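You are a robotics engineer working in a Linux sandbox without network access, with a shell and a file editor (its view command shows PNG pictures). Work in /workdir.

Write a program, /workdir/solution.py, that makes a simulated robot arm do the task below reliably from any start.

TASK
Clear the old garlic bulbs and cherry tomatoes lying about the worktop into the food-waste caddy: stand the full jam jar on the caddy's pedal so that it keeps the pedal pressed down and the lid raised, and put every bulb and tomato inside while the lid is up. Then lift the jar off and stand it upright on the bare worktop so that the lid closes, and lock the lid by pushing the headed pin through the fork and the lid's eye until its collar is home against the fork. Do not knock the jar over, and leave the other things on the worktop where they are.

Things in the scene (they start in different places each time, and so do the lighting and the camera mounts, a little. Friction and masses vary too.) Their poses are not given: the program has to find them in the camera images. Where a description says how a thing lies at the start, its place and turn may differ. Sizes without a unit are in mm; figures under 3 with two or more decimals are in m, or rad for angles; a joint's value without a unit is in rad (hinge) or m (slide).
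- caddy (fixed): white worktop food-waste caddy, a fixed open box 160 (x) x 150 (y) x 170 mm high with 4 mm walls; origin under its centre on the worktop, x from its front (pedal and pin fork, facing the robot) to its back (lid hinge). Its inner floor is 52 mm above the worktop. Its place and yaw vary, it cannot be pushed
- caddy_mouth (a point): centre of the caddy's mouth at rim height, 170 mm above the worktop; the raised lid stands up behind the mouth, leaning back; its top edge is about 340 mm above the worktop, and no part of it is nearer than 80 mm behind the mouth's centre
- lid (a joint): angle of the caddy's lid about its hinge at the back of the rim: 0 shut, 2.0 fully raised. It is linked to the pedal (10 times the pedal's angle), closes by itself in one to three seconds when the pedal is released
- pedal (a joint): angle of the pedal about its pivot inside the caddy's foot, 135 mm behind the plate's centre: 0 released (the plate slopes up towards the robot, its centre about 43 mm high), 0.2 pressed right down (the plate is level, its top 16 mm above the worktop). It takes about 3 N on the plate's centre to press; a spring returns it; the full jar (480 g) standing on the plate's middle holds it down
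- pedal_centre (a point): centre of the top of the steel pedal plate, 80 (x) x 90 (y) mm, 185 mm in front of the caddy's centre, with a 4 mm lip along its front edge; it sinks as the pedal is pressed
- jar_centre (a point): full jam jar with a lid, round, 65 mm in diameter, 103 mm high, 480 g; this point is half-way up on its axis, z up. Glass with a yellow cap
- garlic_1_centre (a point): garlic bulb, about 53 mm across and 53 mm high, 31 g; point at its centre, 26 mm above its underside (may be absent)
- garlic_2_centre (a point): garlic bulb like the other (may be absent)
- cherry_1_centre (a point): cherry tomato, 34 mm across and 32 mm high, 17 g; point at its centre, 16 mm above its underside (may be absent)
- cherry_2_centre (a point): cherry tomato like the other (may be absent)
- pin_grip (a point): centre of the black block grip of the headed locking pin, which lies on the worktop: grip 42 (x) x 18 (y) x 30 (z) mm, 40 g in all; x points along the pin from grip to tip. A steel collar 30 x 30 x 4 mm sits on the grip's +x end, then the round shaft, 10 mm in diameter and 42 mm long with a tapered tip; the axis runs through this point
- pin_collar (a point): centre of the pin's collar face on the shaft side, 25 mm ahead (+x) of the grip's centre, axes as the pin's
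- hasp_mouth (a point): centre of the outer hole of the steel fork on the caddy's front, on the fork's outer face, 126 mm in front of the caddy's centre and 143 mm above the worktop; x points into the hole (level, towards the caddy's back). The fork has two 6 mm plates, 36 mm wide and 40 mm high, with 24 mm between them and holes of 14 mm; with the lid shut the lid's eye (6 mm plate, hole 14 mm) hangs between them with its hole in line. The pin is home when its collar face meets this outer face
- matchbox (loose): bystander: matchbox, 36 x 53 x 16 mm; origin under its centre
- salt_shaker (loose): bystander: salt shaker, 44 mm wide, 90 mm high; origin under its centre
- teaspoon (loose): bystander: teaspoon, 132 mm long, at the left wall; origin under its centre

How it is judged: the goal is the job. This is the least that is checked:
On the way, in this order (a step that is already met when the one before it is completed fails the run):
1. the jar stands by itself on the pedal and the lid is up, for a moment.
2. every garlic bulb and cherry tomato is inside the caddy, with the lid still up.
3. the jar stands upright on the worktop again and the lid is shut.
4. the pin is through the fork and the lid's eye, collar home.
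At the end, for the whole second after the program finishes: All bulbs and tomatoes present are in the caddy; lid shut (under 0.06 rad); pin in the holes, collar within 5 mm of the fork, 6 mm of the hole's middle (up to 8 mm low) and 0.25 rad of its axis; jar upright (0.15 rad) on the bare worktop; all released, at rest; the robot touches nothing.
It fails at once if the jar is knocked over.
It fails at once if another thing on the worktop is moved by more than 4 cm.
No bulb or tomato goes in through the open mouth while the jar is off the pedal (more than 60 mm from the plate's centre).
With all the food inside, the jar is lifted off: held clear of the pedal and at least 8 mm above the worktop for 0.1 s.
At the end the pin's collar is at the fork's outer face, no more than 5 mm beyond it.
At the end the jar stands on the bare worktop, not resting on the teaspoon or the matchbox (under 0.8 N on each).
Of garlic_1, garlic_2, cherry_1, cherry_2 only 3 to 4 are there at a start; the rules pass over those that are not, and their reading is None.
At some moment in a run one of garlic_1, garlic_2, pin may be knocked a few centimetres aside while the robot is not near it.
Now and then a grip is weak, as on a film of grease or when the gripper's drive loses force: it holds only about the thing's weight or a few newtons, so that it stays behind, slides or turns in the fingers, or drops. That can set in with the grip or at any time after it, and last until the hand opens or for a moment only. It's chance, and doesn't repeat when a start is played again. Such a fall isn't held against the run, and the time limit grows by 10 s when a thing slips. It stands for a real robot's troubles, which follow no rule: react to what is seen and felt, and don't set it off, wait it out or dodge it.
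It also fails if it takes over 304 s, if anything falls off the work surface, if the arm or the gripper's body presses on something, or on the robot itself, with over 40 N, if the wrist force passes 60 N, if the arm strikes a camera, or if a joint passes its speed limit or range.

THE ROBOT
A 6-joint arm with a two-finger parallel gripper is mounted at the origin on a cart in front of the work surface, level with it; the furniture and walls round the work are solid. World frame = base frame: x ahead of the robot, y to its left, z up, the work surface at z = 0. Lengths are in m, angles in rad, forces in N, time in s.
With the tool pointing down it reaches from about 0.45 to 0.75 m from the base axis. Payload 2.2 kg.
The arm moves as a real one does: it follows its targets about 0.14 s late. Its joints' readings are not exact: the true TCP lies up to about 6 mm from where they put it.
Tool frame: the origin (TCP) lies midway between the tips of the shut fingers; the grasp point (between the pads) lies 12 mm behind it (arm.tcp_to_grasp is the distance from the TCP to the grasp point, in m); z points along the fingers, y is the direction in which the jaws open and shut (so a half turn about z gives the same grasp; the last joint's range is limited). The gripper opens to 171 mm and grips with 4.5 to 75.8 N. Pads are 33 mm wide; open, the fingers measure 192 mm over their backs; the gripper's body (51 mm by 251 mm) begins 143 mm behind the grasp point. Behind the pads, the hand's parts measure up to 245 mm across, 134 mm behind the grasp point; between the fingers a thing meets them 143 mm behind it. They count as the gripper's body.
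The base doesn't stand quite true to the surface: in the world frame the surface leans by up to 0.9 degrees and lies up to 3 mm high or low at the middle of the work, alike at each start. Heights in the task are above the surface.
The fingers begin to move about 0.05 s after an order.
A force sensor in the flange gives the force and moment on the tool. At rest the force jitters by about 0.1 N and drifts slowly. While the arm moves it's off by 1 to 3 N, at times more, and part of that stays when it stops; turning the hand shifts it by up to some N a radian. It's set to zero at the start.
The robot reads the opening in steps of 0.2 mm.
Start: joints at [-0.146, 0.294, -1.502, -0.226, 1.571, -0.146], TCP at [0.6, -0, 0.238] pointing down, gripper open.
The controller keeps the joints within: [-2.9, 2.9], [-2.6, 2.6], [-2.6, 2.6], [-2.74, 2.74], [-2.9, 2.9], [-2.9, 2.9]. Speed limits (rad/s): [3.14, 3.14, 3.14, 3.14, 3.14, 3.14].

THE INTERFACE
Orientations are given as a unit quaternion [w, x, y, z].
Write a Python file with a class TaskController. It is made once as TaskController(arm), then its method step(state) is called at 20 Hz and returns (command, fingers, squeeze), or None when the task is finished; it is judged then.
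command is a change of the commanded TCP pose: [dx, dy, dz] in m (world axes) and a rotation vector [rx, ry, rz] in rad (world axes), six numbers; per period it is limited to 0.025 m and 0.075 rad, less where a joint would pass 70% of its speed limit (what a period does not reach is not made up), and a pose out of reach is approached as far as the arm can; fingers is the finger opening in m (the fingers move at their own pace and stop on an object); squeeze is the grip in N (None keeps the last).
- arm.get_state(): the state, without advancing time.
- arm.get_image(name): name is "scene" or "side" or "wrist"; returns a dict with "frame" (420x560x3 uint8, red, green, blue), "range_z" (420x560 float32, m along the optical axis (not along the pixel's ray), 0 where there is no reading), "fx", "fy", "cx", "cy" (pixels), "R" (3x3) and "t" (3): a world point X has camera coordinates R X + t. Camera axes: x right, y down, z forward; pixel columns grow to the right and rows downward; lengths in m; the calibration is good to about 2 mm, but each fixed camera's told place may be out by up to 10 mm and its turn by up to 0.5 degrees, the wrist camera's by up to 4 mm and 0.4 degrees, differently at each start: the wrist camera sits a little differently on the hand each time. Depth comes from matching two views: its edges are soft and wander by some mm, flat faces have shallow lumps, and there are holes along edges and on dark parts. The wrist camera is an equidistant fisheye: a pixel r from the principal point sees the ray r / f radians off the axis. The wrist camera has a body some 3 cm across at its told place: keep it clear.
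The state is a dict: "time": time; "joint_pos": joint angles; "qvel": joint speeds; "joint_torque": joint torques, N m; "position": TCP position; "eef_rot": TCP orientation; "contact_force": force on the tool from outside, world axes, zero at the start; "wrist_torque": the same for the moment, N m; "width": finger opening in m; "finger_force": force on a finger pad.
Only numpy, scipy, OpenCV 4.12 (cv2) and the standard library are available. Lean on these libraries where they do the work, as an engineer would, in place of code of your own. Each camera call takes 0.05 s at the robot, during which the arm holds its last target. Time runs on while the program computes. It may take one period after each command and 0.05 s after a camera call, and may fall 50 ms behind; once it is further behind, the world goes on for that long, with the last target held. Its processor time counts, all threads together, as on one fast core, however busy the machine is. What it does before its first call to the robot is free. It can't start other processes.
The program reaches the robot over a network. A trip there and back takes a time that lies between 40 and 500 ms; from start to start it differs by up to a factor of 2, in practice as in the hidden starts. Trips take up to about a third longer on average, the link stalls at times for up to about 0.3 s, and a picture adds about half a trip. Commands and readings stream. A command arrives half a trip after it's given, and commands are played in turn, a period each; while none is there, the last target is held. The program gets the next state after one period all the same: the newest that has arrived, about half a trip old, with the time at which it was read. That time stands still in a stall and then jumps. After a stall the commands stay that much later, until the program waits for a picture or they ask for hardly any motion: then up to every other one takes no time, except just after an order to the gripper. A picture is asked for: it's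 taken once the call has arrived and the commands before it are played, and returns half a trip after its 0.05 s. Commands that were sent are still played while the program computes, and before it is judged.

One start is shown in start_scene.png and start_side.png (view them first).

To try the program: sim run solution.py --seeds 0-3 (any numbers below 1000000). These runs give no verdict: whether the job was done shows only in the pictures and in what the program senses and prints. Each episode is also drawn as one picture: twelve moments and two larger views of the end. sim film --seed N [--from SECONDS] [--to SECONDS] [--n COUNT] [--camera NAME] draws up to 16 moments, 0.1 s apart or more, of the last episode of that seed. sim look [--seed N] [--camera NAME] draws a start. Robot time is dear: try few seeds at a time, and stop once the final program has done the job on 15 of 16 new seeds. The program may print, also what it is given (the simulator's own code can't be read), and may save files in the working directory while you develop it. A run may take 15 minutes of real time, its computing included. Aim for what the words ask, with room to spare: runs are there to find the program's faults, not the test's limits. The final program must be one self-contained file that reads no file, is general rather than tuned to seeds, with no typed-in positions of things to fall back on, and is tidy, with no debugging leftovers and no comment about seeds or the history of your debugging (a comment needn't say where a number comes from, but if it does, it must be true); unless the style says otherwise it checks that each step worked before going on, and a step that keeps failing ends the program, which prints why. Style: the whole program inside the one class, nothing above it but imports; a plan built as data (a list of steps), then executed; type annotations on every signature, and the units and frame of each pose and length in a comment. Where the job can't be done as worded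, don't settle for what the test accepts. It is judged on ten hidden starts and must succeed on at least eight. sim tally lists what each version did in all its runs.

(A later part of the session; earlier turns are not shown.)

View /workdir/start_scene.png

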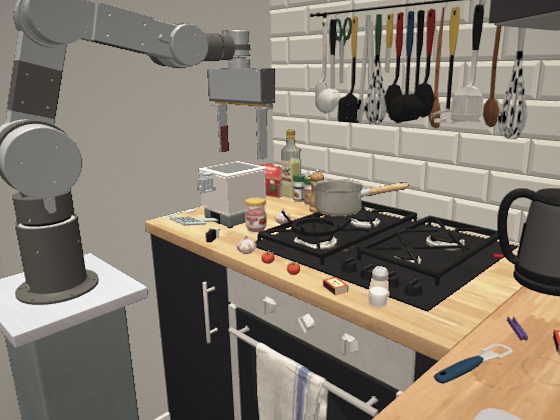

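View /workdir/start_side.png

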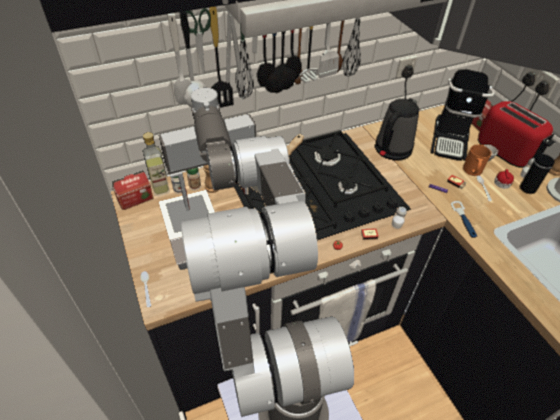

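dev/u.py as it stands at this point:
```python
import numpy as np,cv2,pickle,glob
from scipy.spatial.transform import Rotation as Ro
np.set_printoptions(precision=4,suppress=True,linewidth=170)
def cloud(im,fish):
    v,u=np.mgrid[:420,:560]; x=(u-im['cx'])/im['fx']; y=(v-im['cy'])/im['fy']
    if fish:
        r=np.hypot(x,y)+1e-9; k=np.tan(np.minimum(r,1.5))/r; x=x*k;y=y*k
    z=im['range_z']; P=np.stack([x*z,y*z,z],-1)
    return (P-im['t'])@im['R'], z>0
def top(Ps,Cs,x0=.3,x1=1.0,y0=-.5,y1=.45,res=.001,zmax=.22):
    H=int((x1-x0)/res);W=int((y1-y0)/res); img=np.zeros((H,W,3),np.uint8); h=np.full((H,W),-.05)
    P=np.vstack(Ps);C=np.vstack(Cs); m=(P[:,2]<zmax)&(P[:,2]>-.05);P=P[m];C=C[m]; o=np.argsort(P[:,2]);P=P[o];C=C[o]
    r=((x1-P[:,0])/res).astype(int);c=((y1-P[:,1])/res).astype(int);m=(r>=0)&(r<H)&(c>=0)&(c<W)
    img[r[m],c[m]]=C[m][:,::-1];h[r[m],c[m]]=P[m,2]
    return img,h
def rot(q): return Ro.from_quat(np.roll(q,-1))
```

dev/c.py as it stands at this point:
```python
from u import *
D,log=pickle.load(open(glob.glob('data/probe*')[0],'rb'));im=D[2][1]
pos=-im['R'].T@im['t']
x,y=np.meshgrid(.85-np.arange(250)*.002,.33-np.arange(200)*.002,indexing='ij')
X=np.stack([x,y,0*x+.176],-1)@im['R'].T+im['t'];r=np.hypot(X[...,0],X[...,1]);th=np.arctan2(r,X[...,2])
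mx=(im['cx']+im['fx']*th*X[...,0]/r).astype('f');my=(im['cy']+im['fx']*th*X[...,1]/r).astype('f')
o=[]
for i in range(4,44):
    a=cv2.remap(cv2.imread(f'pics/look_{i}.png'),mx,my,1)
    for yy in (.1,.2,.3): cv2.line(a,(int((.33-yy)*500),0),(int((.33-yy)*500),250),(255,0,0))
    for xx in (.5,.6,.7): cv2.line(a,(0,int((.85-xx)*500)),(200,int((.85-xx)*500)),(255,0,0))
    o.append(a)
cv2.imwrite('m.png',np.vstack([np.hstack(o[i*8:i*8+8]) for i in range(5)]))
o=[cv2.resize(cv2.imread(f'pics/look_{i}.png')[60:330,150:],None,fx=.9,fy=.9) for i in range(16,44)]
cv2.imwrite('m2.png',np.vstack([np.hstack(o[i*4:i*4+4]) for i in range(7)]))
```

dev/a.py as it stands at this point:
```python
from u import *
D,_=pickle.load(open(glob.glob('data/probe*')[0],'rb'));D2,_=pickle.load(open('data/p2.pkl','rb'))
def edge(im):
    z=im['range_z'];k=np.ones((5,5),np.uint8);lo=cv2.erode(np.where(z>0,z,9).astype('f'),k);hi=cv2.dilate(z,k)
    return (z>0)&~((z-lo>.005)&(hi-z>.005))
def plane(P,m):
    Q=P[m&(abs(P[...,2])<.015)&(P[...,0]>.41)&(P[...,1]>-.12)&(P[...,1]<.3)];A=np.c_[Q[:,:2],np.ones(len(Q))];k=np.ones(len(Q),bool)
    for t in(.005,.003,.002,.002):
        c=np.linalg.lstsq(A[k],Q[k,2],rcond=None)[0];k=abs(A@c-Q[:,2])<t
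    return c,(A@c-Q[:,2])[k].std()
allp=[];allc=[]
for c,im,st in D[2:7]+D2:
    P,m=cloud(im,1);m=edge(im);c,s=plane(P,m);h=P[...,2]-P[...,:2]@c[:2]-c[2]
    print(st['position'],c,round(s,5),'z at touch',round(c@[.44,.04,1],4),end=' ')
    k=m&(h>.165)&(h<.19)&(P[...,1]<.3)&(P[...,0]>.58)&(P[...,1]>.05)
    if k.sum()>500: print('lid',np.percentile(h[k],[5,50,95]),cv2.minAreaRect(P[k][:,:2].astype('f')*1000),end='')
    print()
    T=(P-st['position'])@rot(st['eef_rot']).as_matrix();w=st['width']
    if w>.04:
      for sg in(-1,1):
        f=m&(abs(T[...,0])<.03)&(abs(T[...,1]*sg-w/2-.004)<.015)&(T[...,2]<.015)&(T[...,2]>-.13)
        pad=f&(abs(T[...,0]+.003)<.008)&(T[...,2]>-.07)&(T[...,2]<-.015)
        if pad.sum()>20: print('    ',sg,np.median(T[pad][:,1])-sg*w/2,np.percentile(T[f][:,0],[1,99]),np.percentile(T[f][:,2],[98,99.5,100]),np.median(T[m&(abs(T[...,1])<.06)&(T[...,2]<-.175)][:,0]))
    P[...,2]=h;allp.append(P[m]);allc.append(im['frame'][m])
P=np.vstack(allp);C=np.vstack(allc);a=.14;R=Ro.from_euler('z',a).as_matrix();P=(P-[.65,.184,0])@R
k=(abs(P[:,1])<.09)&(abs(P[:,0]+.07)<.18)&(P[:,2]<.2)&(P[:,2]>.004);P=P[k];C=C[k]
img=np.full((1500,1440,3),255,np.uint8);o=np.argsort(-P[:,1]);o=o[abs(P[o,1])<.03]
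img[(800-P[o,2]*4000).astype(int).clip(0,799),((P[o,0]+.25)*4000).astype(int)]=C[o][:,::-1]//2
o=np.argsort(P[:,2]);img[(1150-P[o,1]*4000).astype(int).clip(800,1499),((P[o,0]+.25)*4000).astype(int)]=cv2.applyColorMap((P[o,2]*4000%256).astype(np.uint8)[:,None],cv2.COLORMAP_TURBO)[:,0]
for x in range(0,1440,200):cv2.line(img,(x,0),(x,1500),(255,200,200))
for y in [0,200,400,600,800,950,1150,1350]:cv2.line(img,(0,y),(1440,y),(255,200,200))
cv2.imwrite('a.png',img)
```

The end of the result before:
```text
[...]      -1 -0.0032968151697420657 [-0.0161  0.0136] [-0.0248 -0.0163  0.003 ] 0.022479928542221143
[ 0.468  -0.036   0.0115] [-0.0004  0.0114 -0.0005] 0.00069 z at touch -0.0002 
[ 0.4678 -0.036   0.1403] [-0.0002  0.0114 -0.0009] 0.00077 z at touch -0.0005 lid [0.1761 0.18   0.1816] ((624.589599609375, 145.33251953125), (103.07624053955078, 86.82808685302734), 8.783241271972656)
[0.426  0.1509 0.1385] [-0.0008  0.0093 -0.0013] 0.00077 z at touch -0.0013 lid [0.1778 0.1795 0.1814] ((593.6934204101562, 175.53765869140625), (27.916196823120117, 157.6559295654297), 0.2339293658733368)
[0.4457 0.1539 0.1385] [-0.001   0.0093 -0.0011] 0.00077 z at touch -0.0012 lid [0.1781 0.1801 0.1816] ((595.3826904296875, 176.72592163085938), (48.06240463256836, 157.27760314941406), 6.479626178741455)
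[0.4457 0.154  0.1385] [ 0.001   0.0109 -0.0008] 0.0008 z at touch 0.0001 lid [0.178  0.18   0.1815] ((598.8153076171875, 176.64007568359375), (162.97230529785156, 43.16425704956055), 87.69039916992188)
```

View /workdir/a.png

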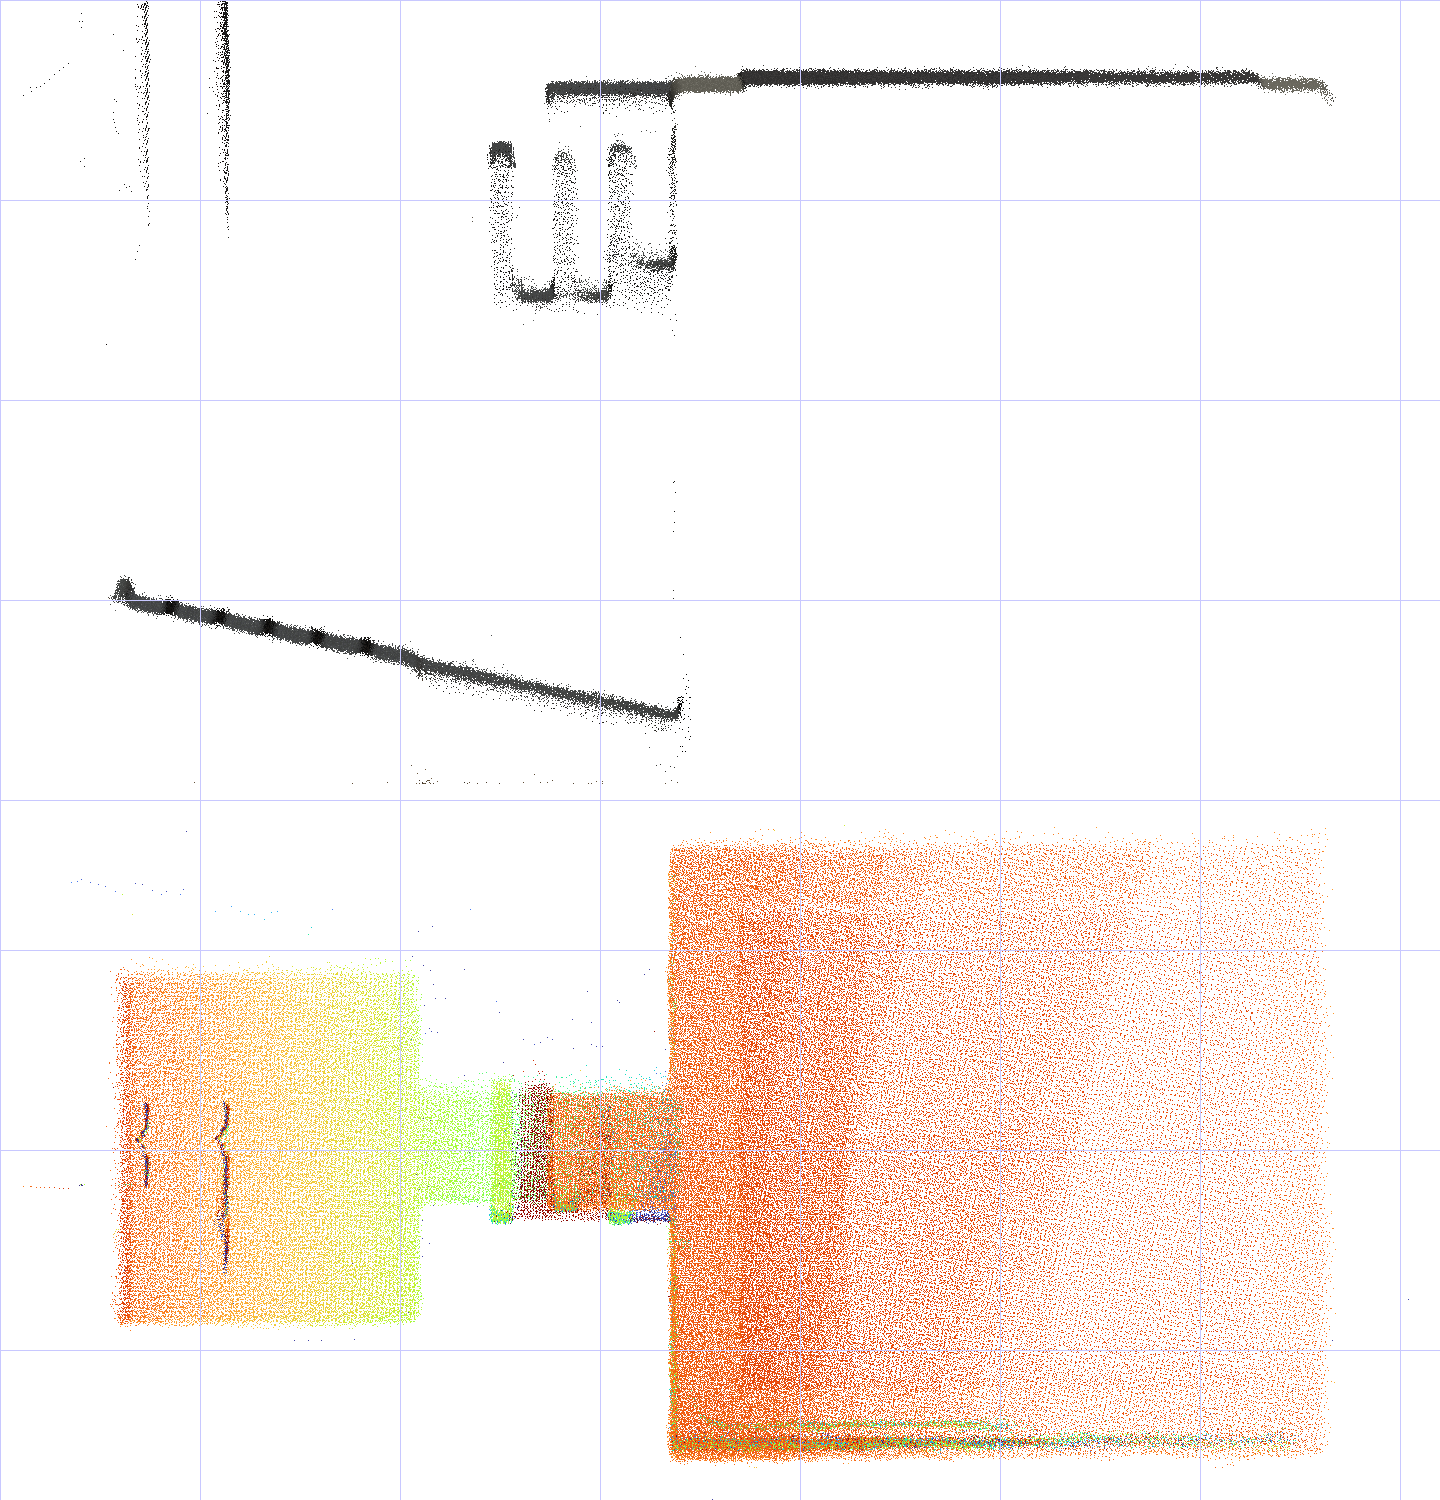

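```bash
cd /workdir; cat > solution.py <<'E'
from collections import deque
from itertools import product
from types import SimpleNamespace
from typing import Any, Callable, Generator, Optional

import cv2
import numpy as np
from scipy.optimize import least_squares
from scipy.spatial.transform import Rotation


class TaskController:
    """Props the caddy open with the jar, bins the food, takes the jar off and pins the lid.

    Units are m, rad, N and s throughout. Frames:
      world  the robot's base; positions and rotations are in it unless said otherwise
      tool   origin at the TCP, z along the fingers, y along the jaws, camera on the +x side
      caddy  origin on the worktop under its centre, x from pedal to hinge, z up
      pin    origin at the grip's centre, x towards the tip, y across the 18 mm side
    A "height" is measured from the fitted worktop plane; a "z" is a world coordinate.

    Actions are generators that yield one command per period and raise RuntimeError on
    failure. The arm is very stiff, so every contact is made through a light grip that
    slips before the force grows large.
    """

    PERIOD = 0.05  # s
    UP = np.array([0.0, 0.0, 1.0])  # world
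    DOWN = Rotation.from_euler("x", np.pi)  # world: fingers down, tool x ahead

    # Arm (m): shoulder height, sideways offset, wrist link, wrist centre to TCP.
    SHOULDER, ARM_OFFSET, WRIST_LINK, TOOL_LENGTH = 0.319, 0.0875, 0.222, 0.318
    ELBOW_SPAN = (0.18, 0.59)  # m, shoulder to fourth joint, within the elbow's range
    TCP_CEILING = 0.30  # m, world z: keeps the wrist under the cooker hood
    PAD_TOP = -0.0845  # m, tool z of the pads' upper edge
    VIEW_HEIGHT, VIEW_OPENING = 0.24, 0.09  # m, TCP height and jaw opening for overviews

    # Height map (m, world): cell size and the corners of the mapped area.
    CELL, MAP_LOW, MAP_HIGH = 0.002, np.array([0.28, -0.62]), np.array([0.92, 0.42])
    CLEARANCES = (0.004, 0.006, 0.008, 0.012, 0.016)  # m, sideways gaps a pose is graded by

    # Things (m).
    JAR_RADIUS, JAR_HEIGHT, JAR_OPENING = 0.0325, 0.103, 0.075
    FOOD_RADIUS = {"garlic": 0.025, "tomato": 0.0165}
    FEWEST_FOOD = 3
    RIM, LID_TOP, PEDAL_DOWN, PEDAL_LIP = 0.170, 0.180, 0.016, 0.056  # heights
    JAR_STAND_X = -0.182  # caddy x: the plate's middle, just clear of its lip
    HOLE = np.array([-0.126, 0.0, 0.143])  # caddy: mouth of the fork's outer hole
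    PIN_COLLAR, PIN_TIP = 0.025, 0.067  # pin x of the collar's face and of the tip
    # Boxes as (centre, half sizes): the pin's grip and collar in the pin frame; the fork's
    # plates, the lid's eye and its strap about the hole's mouth, in caddy axes.
    PIN_BOXES = (((0, 0, 0), (0.021, 0.009, 0.015)), ((0.023, 0, 0), (0.002, 0.015, 0.015)))
    FORK_BOXES = (((0.003, 0, 0), (0.003, 0.018, 0.020)),
                  ((0.033, 0, 0), (0.003, 0.018, 0.020)),
                  ((0.018, 0, 0.009), (0.003, 0.015, 0.024)),
                  ((0.030, 0, 0.033), (0.015, 0.015, 0.002)))

    # Per load: squeeze to carry and to make contact (N), speed (m/s), ground clearance (m).
    HANDLING = {"jar": (28.0, 12.0, 0.08, 0.009), "pin": (20.0, 9.0, 0.16, 0.015),
                "garlic": (12.0, 6.0, 0.22, 0.015), "tomato": (8.0, 5.0, 0.22, 0.015)}
    FREE_SPEED = 0.25  # m/s, empty hand

    def __init__(self, arm: Any) -> None:
        self.arm = arm
        self.state: dict = {}
        self.forces: deque = deque(maxlen=4)  # N, world: the latest force readings
        self.pos, self.rot = np.zeros(3), self.DOWN  # commanded TCP pose, world
        self.opening, self.squeeze = 0.171, 10.0  # commanded, m and N
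        self.load: Optional[SimpleNamespace] = None  # what is held, see _grip
        self.camera: Optional[SimpleNamespace] = None  # wrist camera, see _calibrate
        self.plane = np.zeros(3)  # worktop: z = plane . (x, y, 1), world
        self.wall = np.array([0.0, np.inf])  # left wall: y = wall . (x, 1), world
        self.caddy: Optional[SimpleNamespace] = None  # pos (world, z = 0), rot, yaw
        self.lid_up = False
        self.contents = np.zeros((0, 3))  # caddy: points seen inside it
        self.jar = np.full(3, np.nan)  # world: centre of the jar's base when last seen
        self.pin = np.full(3, np.nan)  # world: the pin's grip when last seen
        self.food: list = []  # kind, radius and centre (world) of food still to be binned
        self.food_total, self.binned = self.FEWEST_FOOD, 0
        shape = tuple(np.round((self.MAP_HIGH - self.MAP_LOW) / self.CELL).astype(int))
        self.grid = self.MAP_LOW + self.CELL * (np.stack(np.indices(shape), -1) + 0.5)
        self.heights = np.zeros(shape, np.float32)  # m, what stands on each cell
        self.bare = np.zeros(shape, bool)  # cells seen to be bare worktop
        self.script = self._execute(self._plan())

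    def step(self, state: dict) -> Optional[tuple]:
        if not self.state:
            self.pos, self.rot = np.array(state["position"]), self._reported_rot(state)
        self.state = state
        self.forces.append(np.array(state["contact_force"]))
        return next(self.script, None)

    # ---------------------------------------------------------------- plan

    def _plan(self) -> list:
        """The job as (name, action, check, tries); a check raises if the step did not work."""
        return [
            ("survey the worktop", self._survey, self._check_survey, 2),
            ("stand the jar on the pedal", self._jar_to_pedal, self._check_lid_up, 6),
            ("bin the food", self._bin_food, self._check_worktop_clear, 9),
            ("stand the jar on the worktop", self._jar_to_worktop, self._check_lid_shut, 6),
            ("pin the lid", self._lock_lid, self._check_locked, 7),
        ]

    def _execute(self, plan: list) -> Generator:
        for name, action, check, tries in plan:
            for attempt in range(1, tries + 1):
                try:
                    yield from action()
                    yield from check()
                    self._say(f"done: {name}")
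                    break
                except RuntimeError as problem:
                    reason = str(problem)
                    self._say(f"{name}, try {attempt}: {reason}")
                    yield from self._recover()
            else:
                self._say(f"STOPPED: could not {name}: {reason}")
                return
        yield from self._wait(0.5)

    def _say(self, text: str) -> None:
        print(f"[{self.state['time']:6.1f} s] {text}")

    def _recover(self) -> Generator:
        """After a failure: put down whatever is held and leave the hand open and clear."""
        try:
            if self.load is not None:
                yield from self._put_aside()
        except RuntimeError as problem:
            self._say(f"while putting the load down: {problem}")
        if self.load is not None or self.opening == 0.0:
            yield from self._release()

    # ---------------------------------------------------------------- survey

    def _survey(self) -> Generator:
        yield from self._settle()
        view = yield from self._look()
        self._locate_wall(view)
        self._locate_caddy(view)
        # A first small move and a full wait bring the commanded pose into line with the arm.
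        yield from self._move(self.pos + 0.015 * self.UP, self.DOWN, 0.1)
        yield from self._wait(0.8)
        self.pos, self.rot = np.array(self.state["position"]), self._reported_rot(self.state)
        view = yield from self._view(self.caddy.pos[:2] - [0.03, 0.0], 0.27)
        self._locate_wall(view)
        self._locate_caddy(view)
        for target in self._sweep(wide=False):
            yield from self._view(target)

    def _check_survey(self) -> Generator:
        if np.isnan(self.jar[0]):
            raise RuntimeError("the jar is not to be seen")
        self.food_total = max(self.food_total, len(self.food))
        self._say(f"found {[item.kind for item in self.food]}")
        yield from self._wait(self.PERIOD)

    def _sweep(self, wide: bool) -> list:
        """Points (world x, y) to look at so as to cover the worktop within reach."""
        polar = [(0.68, -0.1), (0.56, -0.5), (0.50, -0.12), (0.50, 0.25)]  # radius, bearing
        if wide:
            polar += [(0.62, 0.45), (0.78, 0.25), (0.78, -0.15), (0.76, -0.5), (0.66, -0.75)]
        return [r * np.array([np.cos(a), np.sin(a)]) for r, a in polar]

    # ---------------------------------------------------------------- jar

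    def _jar_to_pedal(self) -> Generator:
        yield from self._see_jar(self.jar)
        self._erase(self.jar, self.JAR_RADIUS + 0.005)
        for stand, rot, grip in self._pedal_poses():
            try:
                pick = self._jar_pick_rot(rot, grip)
                break
            except RuntimeError:
                continue
        else:
            raise RuntimeError("no one grip suits both the jar's place and the pedal")
        yield from self._take_jar(pick, grip)
        yield from self._carry_jar(stand + (self.PEDAL_LIP + 0.009) * self.UP, rot)
        yield from self._set_down(self.PEDAL_DOWN)
        self.lid_up, self.jar = True, stand + self.PEDAL_DOWN * self.UP
        yield from self._release()

    def _check_lid_up(self) -> Generator:
        view = yield from self._view(self._from_caddy([-0.09, 0.0, 0.0])[:2])
        if self._find_jar(view) is None or not self._on_pedal(self.jar, 0.02):
            raise RuntimeError("the jar does not stand on the middle of the pedal")
        self._inspect_mouth(view)

    def _jar_to_worktop(self) -> Generator:
        yield from self._see_jar(self.jar)
        if not self._on_pedal(self.jar, 0.07) and self._height(self.jar) < 0.006:
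            return
        self._erase(self.jar, self.JAR_RADIUS + 0.005)
        for _, rot, grip in self._pedal_poses(self.jar):
            offset = -self._jar_tcp(np.zeros(3), rot, grip)
            try:
                spot, put = self._free_spot(self.jar, rot, rot.inv().apply(offset),
                                            self.JAR_RADIUS, self.JAR_OPENING)
                break
            except RuntimeError:
                continue
        else:
            raise RuntimeError("no grip or no free spot for the jar")
        yield from self._take_jar(rot, grip)
        rise = self.PEDAL_LIP + 0.009 - self._height(self._load_base())
        yield from self._move(self.pos + rise * self.UP, self.rot, 0.03, self._grip_failing)
        # The lid sweeps past the hand's way out, so it must be down before moving on.
        for _ in range(8):
            view = yield from self._check_jar_grip()
            if not self._lid_in_the_air(view):
                break
        self.lid_up = False
        yield from self._carry_jar(spot + 0.009 * self.UP, put)
        yield from self._set_down(0.0)
        self.jar = spot
        yield from self._release()

    def _check_lid_shut(self) -> Generator:
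        self.lid_up = False
        view = yield from self._view((self.jar[:2] + self.caddy.pos[:2]) / 2 - [0.02, 0.0])
        if self._find_jar(view) is None:
            yield from self._see_jar(self.jar)
        if abs(self._height(self.jar)) > 0.005 or self._on_pedal(self.jar, 0.07):
            raise RuntimeError("the jar does not stand on the bare worktop")
        local = self._to_caddy(view.xyz)
        front = local[(abs(local[:, 0] + 0.045) < 0.03) & (abs(local[:, 1]) < 0.06), 2]
        if len(front) < 100 or abs(np.median(front) - self.LID_TOP) > 0.005:
            raise RuntimeError("the lid is not shut")

    def _see_jar(self, near: np.ndarray) -> Generator:
        """Finds the standing jar, looking first at `near` (world)."""
        for target in [near[:2]] + self._sweep(wide=False):
            view = yield from self._view(target)
            if self._find_jar(view) is not None:
                return
        raise RuntimeError("no upright jar is to be seen")

    def _jar_tcp(self, base: np.ndarray, rot: Rotation, grip: Any) -> np.ndarray:
        """TCP (world) with the grasp point on the jar's axis, `grip` m above its base."""
        return base + np.multiply.outer(grip, self.UP) + rot.apply([0, 0, self.arm.tcp_to_grasp])

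    def _pedal_poses(self, base: Optional[np.ndarray] = None) -> list:
        """Ways to hold the jar on the pedal clear of wall, fork and swinging lid, best first.

        Each is (spot on the worktop under the jar, hand rotation, grip height on the jar).
        `base` (world) is where the jar already stands, if it does.
        """
        shifts = (0.0, -0.005, -0.01) if base is None else (0.0,)  # caddy y, off the wall
        shift, grip, yaw, lean = np.array(list(product(
            shifts, (0.05, 0.065, 0.08, 0.09), np.radians(np.arange(-70, 71, 5)),
            np.radians((0, 10, 15, 20, 25, 30))))).T
        if base is None:
            stands = self._from_caddy(np.c_[0 * shift + self.JAR_STAND_X, shift, 0 * shift])
            bases = stands + self.PEDAL_DOWN * self.UP
        else:
            stands = bases = np.tile(base, (len(shift), 1))
        rots = self._hand_rot(yaw, lean)
        room = self._room(self._jar_tcp(bases, rots, grip), rots, self.JAR_OPENING, swing=True)
        score = room - 0.002 * abs(yaw) - 0.008 * lean + 0.3 * shift - 0.08 * grip
        return [(stands[i], rots[i], grip[i]) for i in np.argsort(-score)[:60] if room[i] > 0]

    def _jar_pick_rot(self, rot: Rotation, grip: float) -> Rotation:
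        """`rot` turned about the vertical so that the hand fits round the jar where it is."""
        turn = np.radians(np.arange(-120, 121, 10))
        rots = Rotation.from_euler("z", turn[:, None]) * rot
        room = self._room(self._jar_tcp(self.jar, rots, grip), rots, self.JAR_OPENING)
        return rots[self._best(room, 0.003 * abs(turn), "jar")]

    def _take_jar(self, rot: Rotation, grip: float) -> Generator:
        self.opening = self.JAR_OPENING
        self._stamp(self.jar, self.JAR_RADIUS, self.JAR_HEIGHT)
        above = self._jar_tcp(self.jar, rot, self.JAR_HEIGHT + 0.04)
        yield from self._travel(above, rot, stay_clear=True)
        if self._find_jar((yield from self._look())) is None:
            raise RuntimeError("the jar is not under the hand")
        yield from self._descend(self._jar_tcp(self.jar, rot, grip))
        self._erase(self.jar, self.JAR_RADIUS + 0.005)
        yield from self._grip("jar", self.jar, self.JAR_RADIUS, (0.055, 0.072))
        yield from self._move(self.pos + 0.009 * self.UP, self.rot, 0.03)

    def _check_jar_grip(self) -> Generator:
        """Measures the jar in the hand; raises if it has slid, tilted or is held weakly."""
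        view = yield from self._look()
        expected = self._load_base()
        tilt = self._measure_held_jar(view)
        if self._grip_failing():
            raise RuntimeError("the grip on the jar is weak")
        if tilt > 0.08 or np.linalg.norm(self._load_base() - expected) > 0.005:
            raise RuntimeError("the jar slid in the fingers")
        return view

    def _measure_held_jar(self, view: SimpleNamespace) -> float:
        """Updates the load from a picture and returns the jar's tilt."""
        cap = self._fit_cap(view)
        if cap is None:
            raise RuntimeError("the jar's cap is not between the fingers")
        centre, axis = cap
        self.jar = centre - self.JAR_HEIGHT * axis
        self._shape_load(self.jar, self.JAR_RADIUS, axis)
        return float(np.arccos(axis[2]))

    def _carry_jar(self, base: np.ndarray, rot: Rotation) -> Generator:
        """Carries the jar until its base is at `base` (world), looking whenever it feels light."""
        for _ in range(8):
            yield from self._check_jar_grip()
            goal = base - rot.apply(self.load.base)
            if np.linalg.norm(goal - self.pos) < 0.003:
                return
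            loaded = self._force()[2]
            yield from self._travel(
                goal, rot, lambda: self._grip_failing() or self._force()[2] > loaded + 2.8)
        raise RuntimeError("the jar keeps feeling too light")

    def _on_pedal(self, point: np.ndarray, within: float) -> bool:
        return bool(np.linalg.norm(self._to_caddy(point)[:2] - [self.JAR_STAND_X, 0]) < within)

    def _lid_in_the_air(self, view: SimpleNamespace) -> bool:
        local = self._to_caddy(view.xyz)
        over = (abs(local[:, 0]) < 0.08) & (abs(local[:, 1]) < 0.07)
        return bool(over.sum() < 100 or abs(np.median(local[over, 2]) - self.LID_TOP) > 0.012)

    def _inspect_mouth(self, view: SimpleNamespace) -> None:
        """Notes what lies in the caddy; raises unless the lid is clear of its mouth."""
        local = self._to_caddy(view.xyz)
        inside = local[(abs(local[:, 0]) < 0.065) & (abs(local[:, 1]) < 0.06)]
        if len(inside) < 300 or np.mean(inside[:, 2] > self.RIM) > 0.05:
            raise RuntimeError("the lid is not up")
        self.contents = inside[inside[:, 2] < self.RIM]

    # ---------------------------------------------------------------- food

    def _bin_food(self) -> Generator:
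        while self.food:
            # Nearest the caddy's side first, which clears the way for the rest.
            item = min(self.food, key=lambda f: (f.misses, -f.centre[1]))
            item.misses += 1
            if (yield from self._take_food(item)):
                yield from self._drop_in_caddy()

    def _check_worktop_clear(self) -> Generator:
        for target in self._sweep(wide=self.binned < self.food_total):
            yield from self._view(target)
            if self.food:
                raise RuntimeError(f"a {self.food[0].kind} is still on the worktop")
        if self.binned < self.food_total:
            self._say(f"WARNING: {self.binned} of {self.food_total} were let go in the caddy; "
                      "the rest fell in, fell off the worktop or lie out of sight")

    def _food_grasp(self, item: SimpleNamespace) -> tuple:
        """TCP position and rotation (world) and jaw opening for taking a piece of food."""
        tilts = [(0, 0), (0.3, 0), (-0.3, 0), (0, 0.3), (0, -0.3), (-0.55, 0), (0.55, 0)]
        raised, yaw, tilt = np.array(list(product(
            (0.0, 0.004, 0.009), np.radians(np.arange(-100, 101, 10)), range(len(tilts))))).T
        lean, roll = np.array(tilts)[tilt.astype(int)].T
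        rots = self._hand_rot(yaw, lean, roll)
        tcp = item.centre + rots.apply([0, 0, self.arm.tcp_to_grasp])
        tcp[:, 2] = np.maximum(tcp[:, 2], self._surface(item.centre) + 0.007) + raised
        penalty = 0.003 * abs(yaw) + 0.025 * (abs(lean) + abs(roll)) + 0.8 * raised
        openings = 2 * item.radius + np.array([0.022, 0.012])
        spare = (item.centre, item.radius + 0.007)
        room = np.concatenate([self._room(tcp, rots, w, spare=spare) for w in openings])
        which, i = divmod(self._best(room, np.r_[penalty, penalty + 0.008], item.kind), len(tcp))
        return tcp[i], rots[i], openings[which]

    def _take_food(self, item: SimpleNamespace) -> Generator:
        """Picks a piece up; returns False, and forgets it, if it is not where it was seen."""
        for _ in range(3):
            tcp, rot, self.opening = self._food_grasp(item)
            planned = item.centre.copy()
            yield from self._travel(tcp + (item.radius + 0.055) * self.UP, rot, stay_clear=True)
            view = yield from self._look()
            if not any(f is item for f in view.food):
                view = yield from self._view(planned[:2], 0.18)
                if not any(f is item for f in view.food):
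                    self.food = [f for f in self.food if f is not item]
                    return False
            elif np.linalg.norm(item.centre - planned) < 0.005:
                break
        else:
            raise RuntimeError(f"the {item.kind} does not lie still")
        yield from self._descend(tcp + (item.centre - planned) * [1, 1, 0])
        widths = (2 * item.radius - 0.013, 2 * item.radius + 0.012)
        yield from self._grip(item.kind, item.centre - item.radius * self.UP, item.radius, widths)
        self._erase(item.centre, item.radius + 0.007)
        yield from self._lift()
        self.food = [f for f in self.food if f is not item]
        return True

    def _drop_in_caddy(self) -> Generator:
        """Lowers the held piece through the mouth, over the emptier part, and lets go."""
        places = []
        for x in (-0.03, -0.003):  # caddy x; further back the camera would near the lid
            below = self.contents[np.linalg.norm(self.contents[:, :2] - [x, 0], axis=1) < 0.045]
            places.append((np.percentile(below[:, 2], 99) if len(below) else 0.0, x))
        pile, x = min(places)
        rot = self._rot_off_wall(self._from_caddy([x, 0.0, 0.0]))
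        hang = max(0.0, -rot.apply(self.load.points)[:, 2].min()) + 0.012
        above = self._from_caddy([x, 0.0, self.LID_TOP + hang + 0.005])
        inside = self._from_caddy([x, 0.0, max(0.12, pile + hang)])
        yield from self._travel(above, rot, self._load_lost, stay_clear=True)
        yield from self._settle(0.004)
        if self._load_lost():
            raise RuntimeError(f"the {self.load.kind} dropped on the way")
        yield from self._descend(inside)
        self.binned += 1
        self.load = None
        yield from self._open(self.state["width"] + 0.014)
        yield from self._move(self._from_caddy([-0.03, 0.0, inside[2]]), rot, 0.1)
        yield from self._move(self.pos + (0.22 - self.pos[2]) * self.UP, rot, self.FREE_SPEED)
        self._inspect_mouth((yield from self._look()))

    def _rot_off_wall(self, tcp: np.ndarray) -> Rotation:
        """Hand square to the caddy, rolled just enough to keep it off the wall at `tcp`."""
        roll = np.radians(np.arange(0, 36, 3))
        rots = self._hand_rot(self.caddy.yaw + 0 * roll, 0 * roll, roll)
        points = tcp + self._turned(rots, self._hand_points(0.07)[0])
        return rots[self._best(self._wall_gap(points) - 0.018, 10 * roll, "caddy")]

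    # ---------------------------------------------------------------- pin

    def _lock_lid(self) -> Generator:
        pos, rot = yield from self._seek_pin()
        if self._in_fork(pos, rot):
            hand = self._rot_off_wall(pos)
            tcp = pos - rot.apply([0.005, 0, 0]) + hand.apply([0, 0, 0.008])
            self.opening = 0.04
            yield from self._travel(tcp + 0.06 * self.UP, hand, stay_clear=True)
            yield from self._descend(tcp)
            yield from self._grip("pin", pos, 0.0, (0.014, 0.044))
            self._shape_pin_load(pos, rot)
            yield from self._push_pin(self._from_caddy(self.HOLE))
        else:
            yield from self._take_pin(pos, rot)
            yield from self._insert_pin()
        self.pin = self._load_base()
        yield from self._release()

    def _check_locked(self) -> Generator:
        view = yield from self._look()
        hole = self._fit_fork(view)
        axis = self.caddy.rot.apply([1.0, 0, 0])
        pin = self._find_pin(view, hole - self.PIN_COLLAR * axis)
        if pin is None or not self._in_fork(*pin):
            raise RuntimeError("the pin is not in the fork")
        gap = (hole - pin[0] - pin[1].apply([self.PIN_COLLAR, 0, 0])) @ axis
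        if gap > 0.0035:
            raise RuntimeError(f"the collar is {1000 * gap:.1f} mm short of the fork")
        self._say(f"collar {1000 * gap:.1f} mm from the fork")

    def _seek_pin(self) -> Generator:
        """Returns the pin's pose (world), looking first where it was last seen."""
        last = [] if np.isnan(self.pin[0]) else [self.pin[:2]]
        for target in last + self._sweep(wide=True):
            pin = self._find_pin((yield from self._view(target, 0.2)))
            if pin is not None:
                return pin
        raise RuntimeError("the pin is not to be seen")

    def _in_fork(self, pos: np.ndarray, rot: Rotation) -> bool:
        tip = self._to_caddy(pos + rot.apply([self.PIN_TIP, 0, 0])) - self.HOLE
        return bool(tip[0] > 0.005 and np.linalg.norm(tip[1:]) < 0.015)

    def _pin_grasp(self, pos: np.ndarray, rot: Rotation) -> tuple:
        """TCP position and rotation (world) and jaw opening for taking the lying pin.

        Where the caddy is in the way the hand comes askew or rolled, and the closing jaws
        square the pin up. A pin that points at the robot is taken the other way round.
        """
        axis = rot.apply([1.0, 0, 0])
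        heading = np.arctan2(axis[1], axis[0])
        raised, flip, skew, roll, lean = np.array(list(product(
            (0.0, 0.004, 0.008), (0, 1), np.radians((0, -12, 12, -24, 24)),
            np.radians((0, -8, 8, -15, 15, -22, 22)), (0.0, -0.15, 0.3)))).T
        rots = self._hand_rot(heading + skew + np.pi * flip, lean, roll)
        across = 0.018 if abs(rot.as_matrix()[2, 2]) > 0.7 else 0.030
        opening = across + 0.022
        tcp = np.tile(pos - 0.005 * axis, (len(skew), 1))
        tcp[:, 2] = np.maximum(tcp[:, 2] - 0.008, self._surface(pos) + 0.007) + raised
        spare = (pos + np.outer([-0.012, 0.005, 0.02], axis), 0.021)
        room = self._room(tcp, rots, opening, spare=spare)
        penalty = (0.015 * abs(skew) + 0.025 * abs(roll) + 0.08 * abs(lean) + 0.5 * raised
                   + 0.1 * flip)
        i = self._best(room, penalty, "pin")
        return tcp[i], rots[i], opening + 0.025 * abs(skew[i])

    def _take_pin(self, pos: np.ndarray, rot: Rotation) -> Generator:
        for _ in range(3):
            tcp, hand, self.opening = self._pin_grasp(pos, rot)
            yield from self._travel(tcp + 0.07 * self.UP, hand, stay_clear=True)
            pin = self._find_pin((yield from self._look()), pos)
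            if pin is None:
                raise RuntimeError("the pin is not under the hand")
            moved = pin[0] - pos
            turned = np.linalg.norm(pin[1].apply([1, 0, 0]) - rot.apply([1, 0, 0]))
            pos, rot = pin
            if np.linalg.norm(moved) < 0.004 and turned < 0.1:
                break
        else:
            raise RuntimeError("the pin does not lie still")
        yield from self._descend(tcp + moved * [1, 1, 0])
        yield from self._grip("pin", pos, 0.0, (0.014, 0.038))
        self._shape_pin_load(pos, rot)
        for along in (-0.012, 0.015, 0.04, 0.06):
            self._erase(pos + rot.apply([along, 0, 0]), 0.021)
        yield from self._lift()

    def _measure_held_pin(self, view: SimpleNamespace) -> None:
        """Updates the load from a picture; raises unless the pin sits fit for insertion."""
        near = view.xyz[np.linalg.norm(view.tool - [0.02, 0, -0.005], axis=1) < 0.07]
        near = near[self._height(near) > self._cell_heights(near) + 0.003] \
            if self._height(self.pos) < 0.1 else near
        pos = self._load_base()
        square = Rotation.align_vectors(
            [self.rot.apply([0, 1, 0])], [self.load.across(self.rot)])[0]
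        fits = [self._fit_pin(near, pos, self.rot * Rotation.from_euler("y", pitch)
                              * self.rot.inv() * square * self.rot * self.load.rot)
                for pitch in (0.0, -0.5, 0.5)]
        pos, rot, support = max(fits, key=lambda fit: fit[2])
        if support < 0.5:
            self.load.points = np.vstack([self.load.points, [0, 0, 0.06]])
            raise RuntimeError("the pin is not where it should be in the hand")
        self._shape_pin_load(pos, rot)
        collar = self.load.base + self.load.rot.apply([self.PIN_COLLAR, 0, 0])
        if self.load.rot.apply([1, 0, 0])[0] < np.cos(0.25) or collar[0] < 0.024:
            raise RuntimeError("the pin sits badly in the hand")

    def _pin_pose(self, hole: np.ndarray, standoff: float) -> tuple:
        """TCP pose (world) with the pin in line with `hole`, its tip `standoff` short of it."""
        axis = self.caddy.rot.apply([1.0, 0, 0])
        rot = self._rot_off_wall(hole - 0.09 * axis * (axis[1] < 0))
        rot = Rotation.align_vectors([axis], [(rot * self.load.rot).apply([1, 0, 0])])[0] * rot
        tip = self.load.base + self.load.rot.apply([self.PIN_TIP, 0, 0])
        return hole - standoff * axis - rot.apply(tip), rot

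    def _insert_pin(self) -> Generator:
        hole = self._from_caddy(self.HOLE)
        self._measure_held_pin((yield from self._look()))
        yield from self._travel(*self._pin_pose(hole, 0.022), self._load_lost)
        # Sideways and upward offsets (m, caddy axes) for tries after the tip has caught.
        for offset in ((0, 0, 0), (0, 0, 0.002), (0, 0, -0.002), (0, 0.002, 0), (0, -0.002, 0)):
            for _ in range(3):
                view = yield from self._look()
                if self._load_lost():
                    raise RuntimeError("the pin dropped on the way")
                self._measure_held_pin(view)
                hole = self._fit_fork(view)
                tcp, rot = self._pin_pose(hole + self.caddy.rot.apply(offset), 0.014)
                settled = np.linalg.norm(tcp - self.pos) < 0.0015
                yield from self._move(tcp, rot, 0.05)
                if settled:
                    break
            try:
                yield from self._push_pin(hole)
                return
            except RuntimeError as problem:
                self._say(str(problem))
                yield from self._move(tcp, rot, 0.025)
        raise RuntimeError("the pin does not go through the fork")

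    def _push_pin(self, hole: np.ndarray) -> Generator:
        """Pushes along the fork's axis, giving way to side forces, until the collar is home."""
        axis = self.caddy.rot.apply([1.0, 0, 0])
        collar = self.load.base + self.load.rot.apply([self.PIN_COLLAR, 0, 0])
        self.squeeze = self.HANDLING["pin"][1]
        yield from self._settle()
        rest = self._force()
        while True:
            gap = (hole - self.pos - self.rot.apply(collar)) @ axis
            force = self.forces[-1] - rest
            if -force @ axis > (3.0 if gap < 0.002 else 6.0) or gap < -0.003:
                break
            side = force - (force @ axis) * axis
            size = np.linalg.norm(side)
            give = side / size * 0.0012 if size > 2.0 else np.zeros(3)  # m/s
            speed = 0.004 if gap < 0.004 or size > 4.0 else 0.009
            yield from self._creep(speed * axis + give)
        yield from self._wait(0.2)
        if gap > 0.003:
            raise RuntimeError(f"the pin caught {1000 * gap:.0f} mm short of home")

    # ---------------------------------------------------------------- gripping

    def _grip(self, kind: str, base: np.ndarray, radius: float, widths: tuple) -> Generator:
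        """Closes on a thing whose underside's centre is at `base` (world).

        The load keeps, in the tool frame, that point, the thing's axis and its outline.
        """
        self.opening, self.squeeze = 0.0, self.HANDLING[kind][0]
        start = self.state["time"]
        while self.state["time"] < start + 1.5 and self.state["finger_force"] < 0.6 * self.squeeze:
            yield from self._wait(self.PERIOD)
        yield from self._wait(0.2)
        width = self.state["width"]
        if not widths[0] < width < widths[1]:
            raise RuntimeError(f"the jaws closed to {1000 * width:.0f} mm on the {kind}")
        if self.state["finger_force"] < 0.4 * self.squeeze:
            raise RuntimeError(f"the grip on the {kind} is weak")
        self.load = SimpleNamespace(kind=kind, width=width, least=widths[0], radius=radius)
        self._shape_load(base, radius, self.UP)

    def _shape_load(self, base: np.ndarray, radius: float, axis: np.ndarray) -> None:
        """Describes the load as a disc of `radius` at `base`, normal to `axis` (world)."""
        angle = np.linspace(0, 2 * np.pi, 24, endpoint=False)
        ring = np.c_[np.cos(angle), np.sin(angle), 0 * angle] * radius
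        disc = Rotation.align_vectors([axis], [self.UP])[0].apply(
            np.vstack([ring, 0.66 * ring, 0.33 * ring]))
        self.load.base = self.rot.inv().apply(base - self.pos)
        self.load.axis = self.rot.inv().apply(axis)
        self.load.points = self.load.base + self.rot.inv().apply(disc)

    def _shape_pin_load(self, pos: np.ndarray, rot: Rotation) -> None:
        """Describes the load as the pin at this pose (world)."""
        self.pin = pos
        shaft = ((0.046, 0, 0), (0.021, 0.005, 0.005))
        outline = np.vstack([self._box_points(*box) for box in self.PIN_BOXES + (shaft,)])
        self.load.base = self.rot.inv().apply(pos - self.pos)
        self.load.rot = self.rot.inv() * rot
        self.load.points = self.load.base + self.load.rot.apply(outline)

    def _load_base(self) -> np.ndarray:
        return self.pos + self.rot.apply(self.load.base)

    def _load_lost(self) -> bool:
        return self.state["width"] < self.load.least

    def _grip_failing(self) -> bool:
        return self._load_lost() or self.state["finger_force"] < 0.3 * self.squeeze

    def _lift(self) -> Generator:
        """Lifts the load off its place and checks that it came along in a sound grip."""
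        yield from self._move(self.pos + 0.025 * self.UP, self.rot, 0.08, self._grip_failing)
        yield from self._settle(0.003)
        if self._grip_failing():
            raise RuntimeError(f"the grip on the {self.load.kind} is weak")

    def _set_down(self, support: float) -> Generator:
        """Lowers the load in a light grip until it is felt to rest on height `support`."""
        heavy = self.load.kind == "jar"
        self.squeeze = self.HANDLING[self.load.kind][1]
        yield from self._settle()
        rest = self._force()[2]
        while True:
            gap = self._height(self.pos + self.rot.apply(self.load.points)).min() - support
            # Before its stop the pedal pushes back with its spring and damper.
            limit = (6.5 if gap < 0.004 else 12.0) if heavy else 2.5
            if self.forces[-1][2] - rest > limit or gap < -0.004 or self._load_lost():
                break
            yield from self._creep(-self.UP * (0.005 if gap < 0.005 else 0.018))
        yield from self._wait(0.3)

    def _put_aside(self) -> Generator:
        """Sets a badly held load down on the nearest place where it will stand."""
        kind = self.load.kind
        if self._load_lost():
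            self.load = None
            return
        if kind == "jar":
            yield from self._put_jar_aside()
            return
        if kind in self.FOOD_RADIUS and self._height(self._load_base()) < 0.04:
            yield from self._set_down(0.004)
            return
        rot = self.rot
        if kind == "pin":
            if self._in_fork(self._load_base(), self.rot * self.load.rot):
                return
            axis = (self.rot * self.load.rot).apply([1, 0, 0])
            turn = np.clip(-np.arctan2(axis[1], axis[0]), -1.6, 1.6)
            rot = Rotation.from_euler("z", turn) * rot
        radius = self.FOOD_RADIUS.get(kind, 0.04)
        base = self.load.points.mean(0)
        spot, rot = self._free_spot(self.pos, rot, base, radius, self.load.width + 0.02)
        tcp = spot - rot.apply(base)
        tcp[2] = spot[2] + max(0.022, 0.015 - rot.apply(self.load.points)[:, 2].min())
        yield from self._travel(tcp, rot, self._load_lost)
        yield from self._set_down(0.0)
        self.pin = self._load_base() if kind == "pin" else self.pin

    def _put_jar_aside(self) -> Generator:
        """Stands the jar where it is if it can, else regrips and takes it to a free spot."""
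        for _ in range(3):
            tilt = self._measure_held_jar((yield from self._look()))
            under = self._cell_heights(self.pos + self.rot.apply(self.load.points)).max()
            if tilt < 0.2 and self._on_pedal(self.jar, 0.022):
                yield from self._set_down(self.PEDAL_DOWN)
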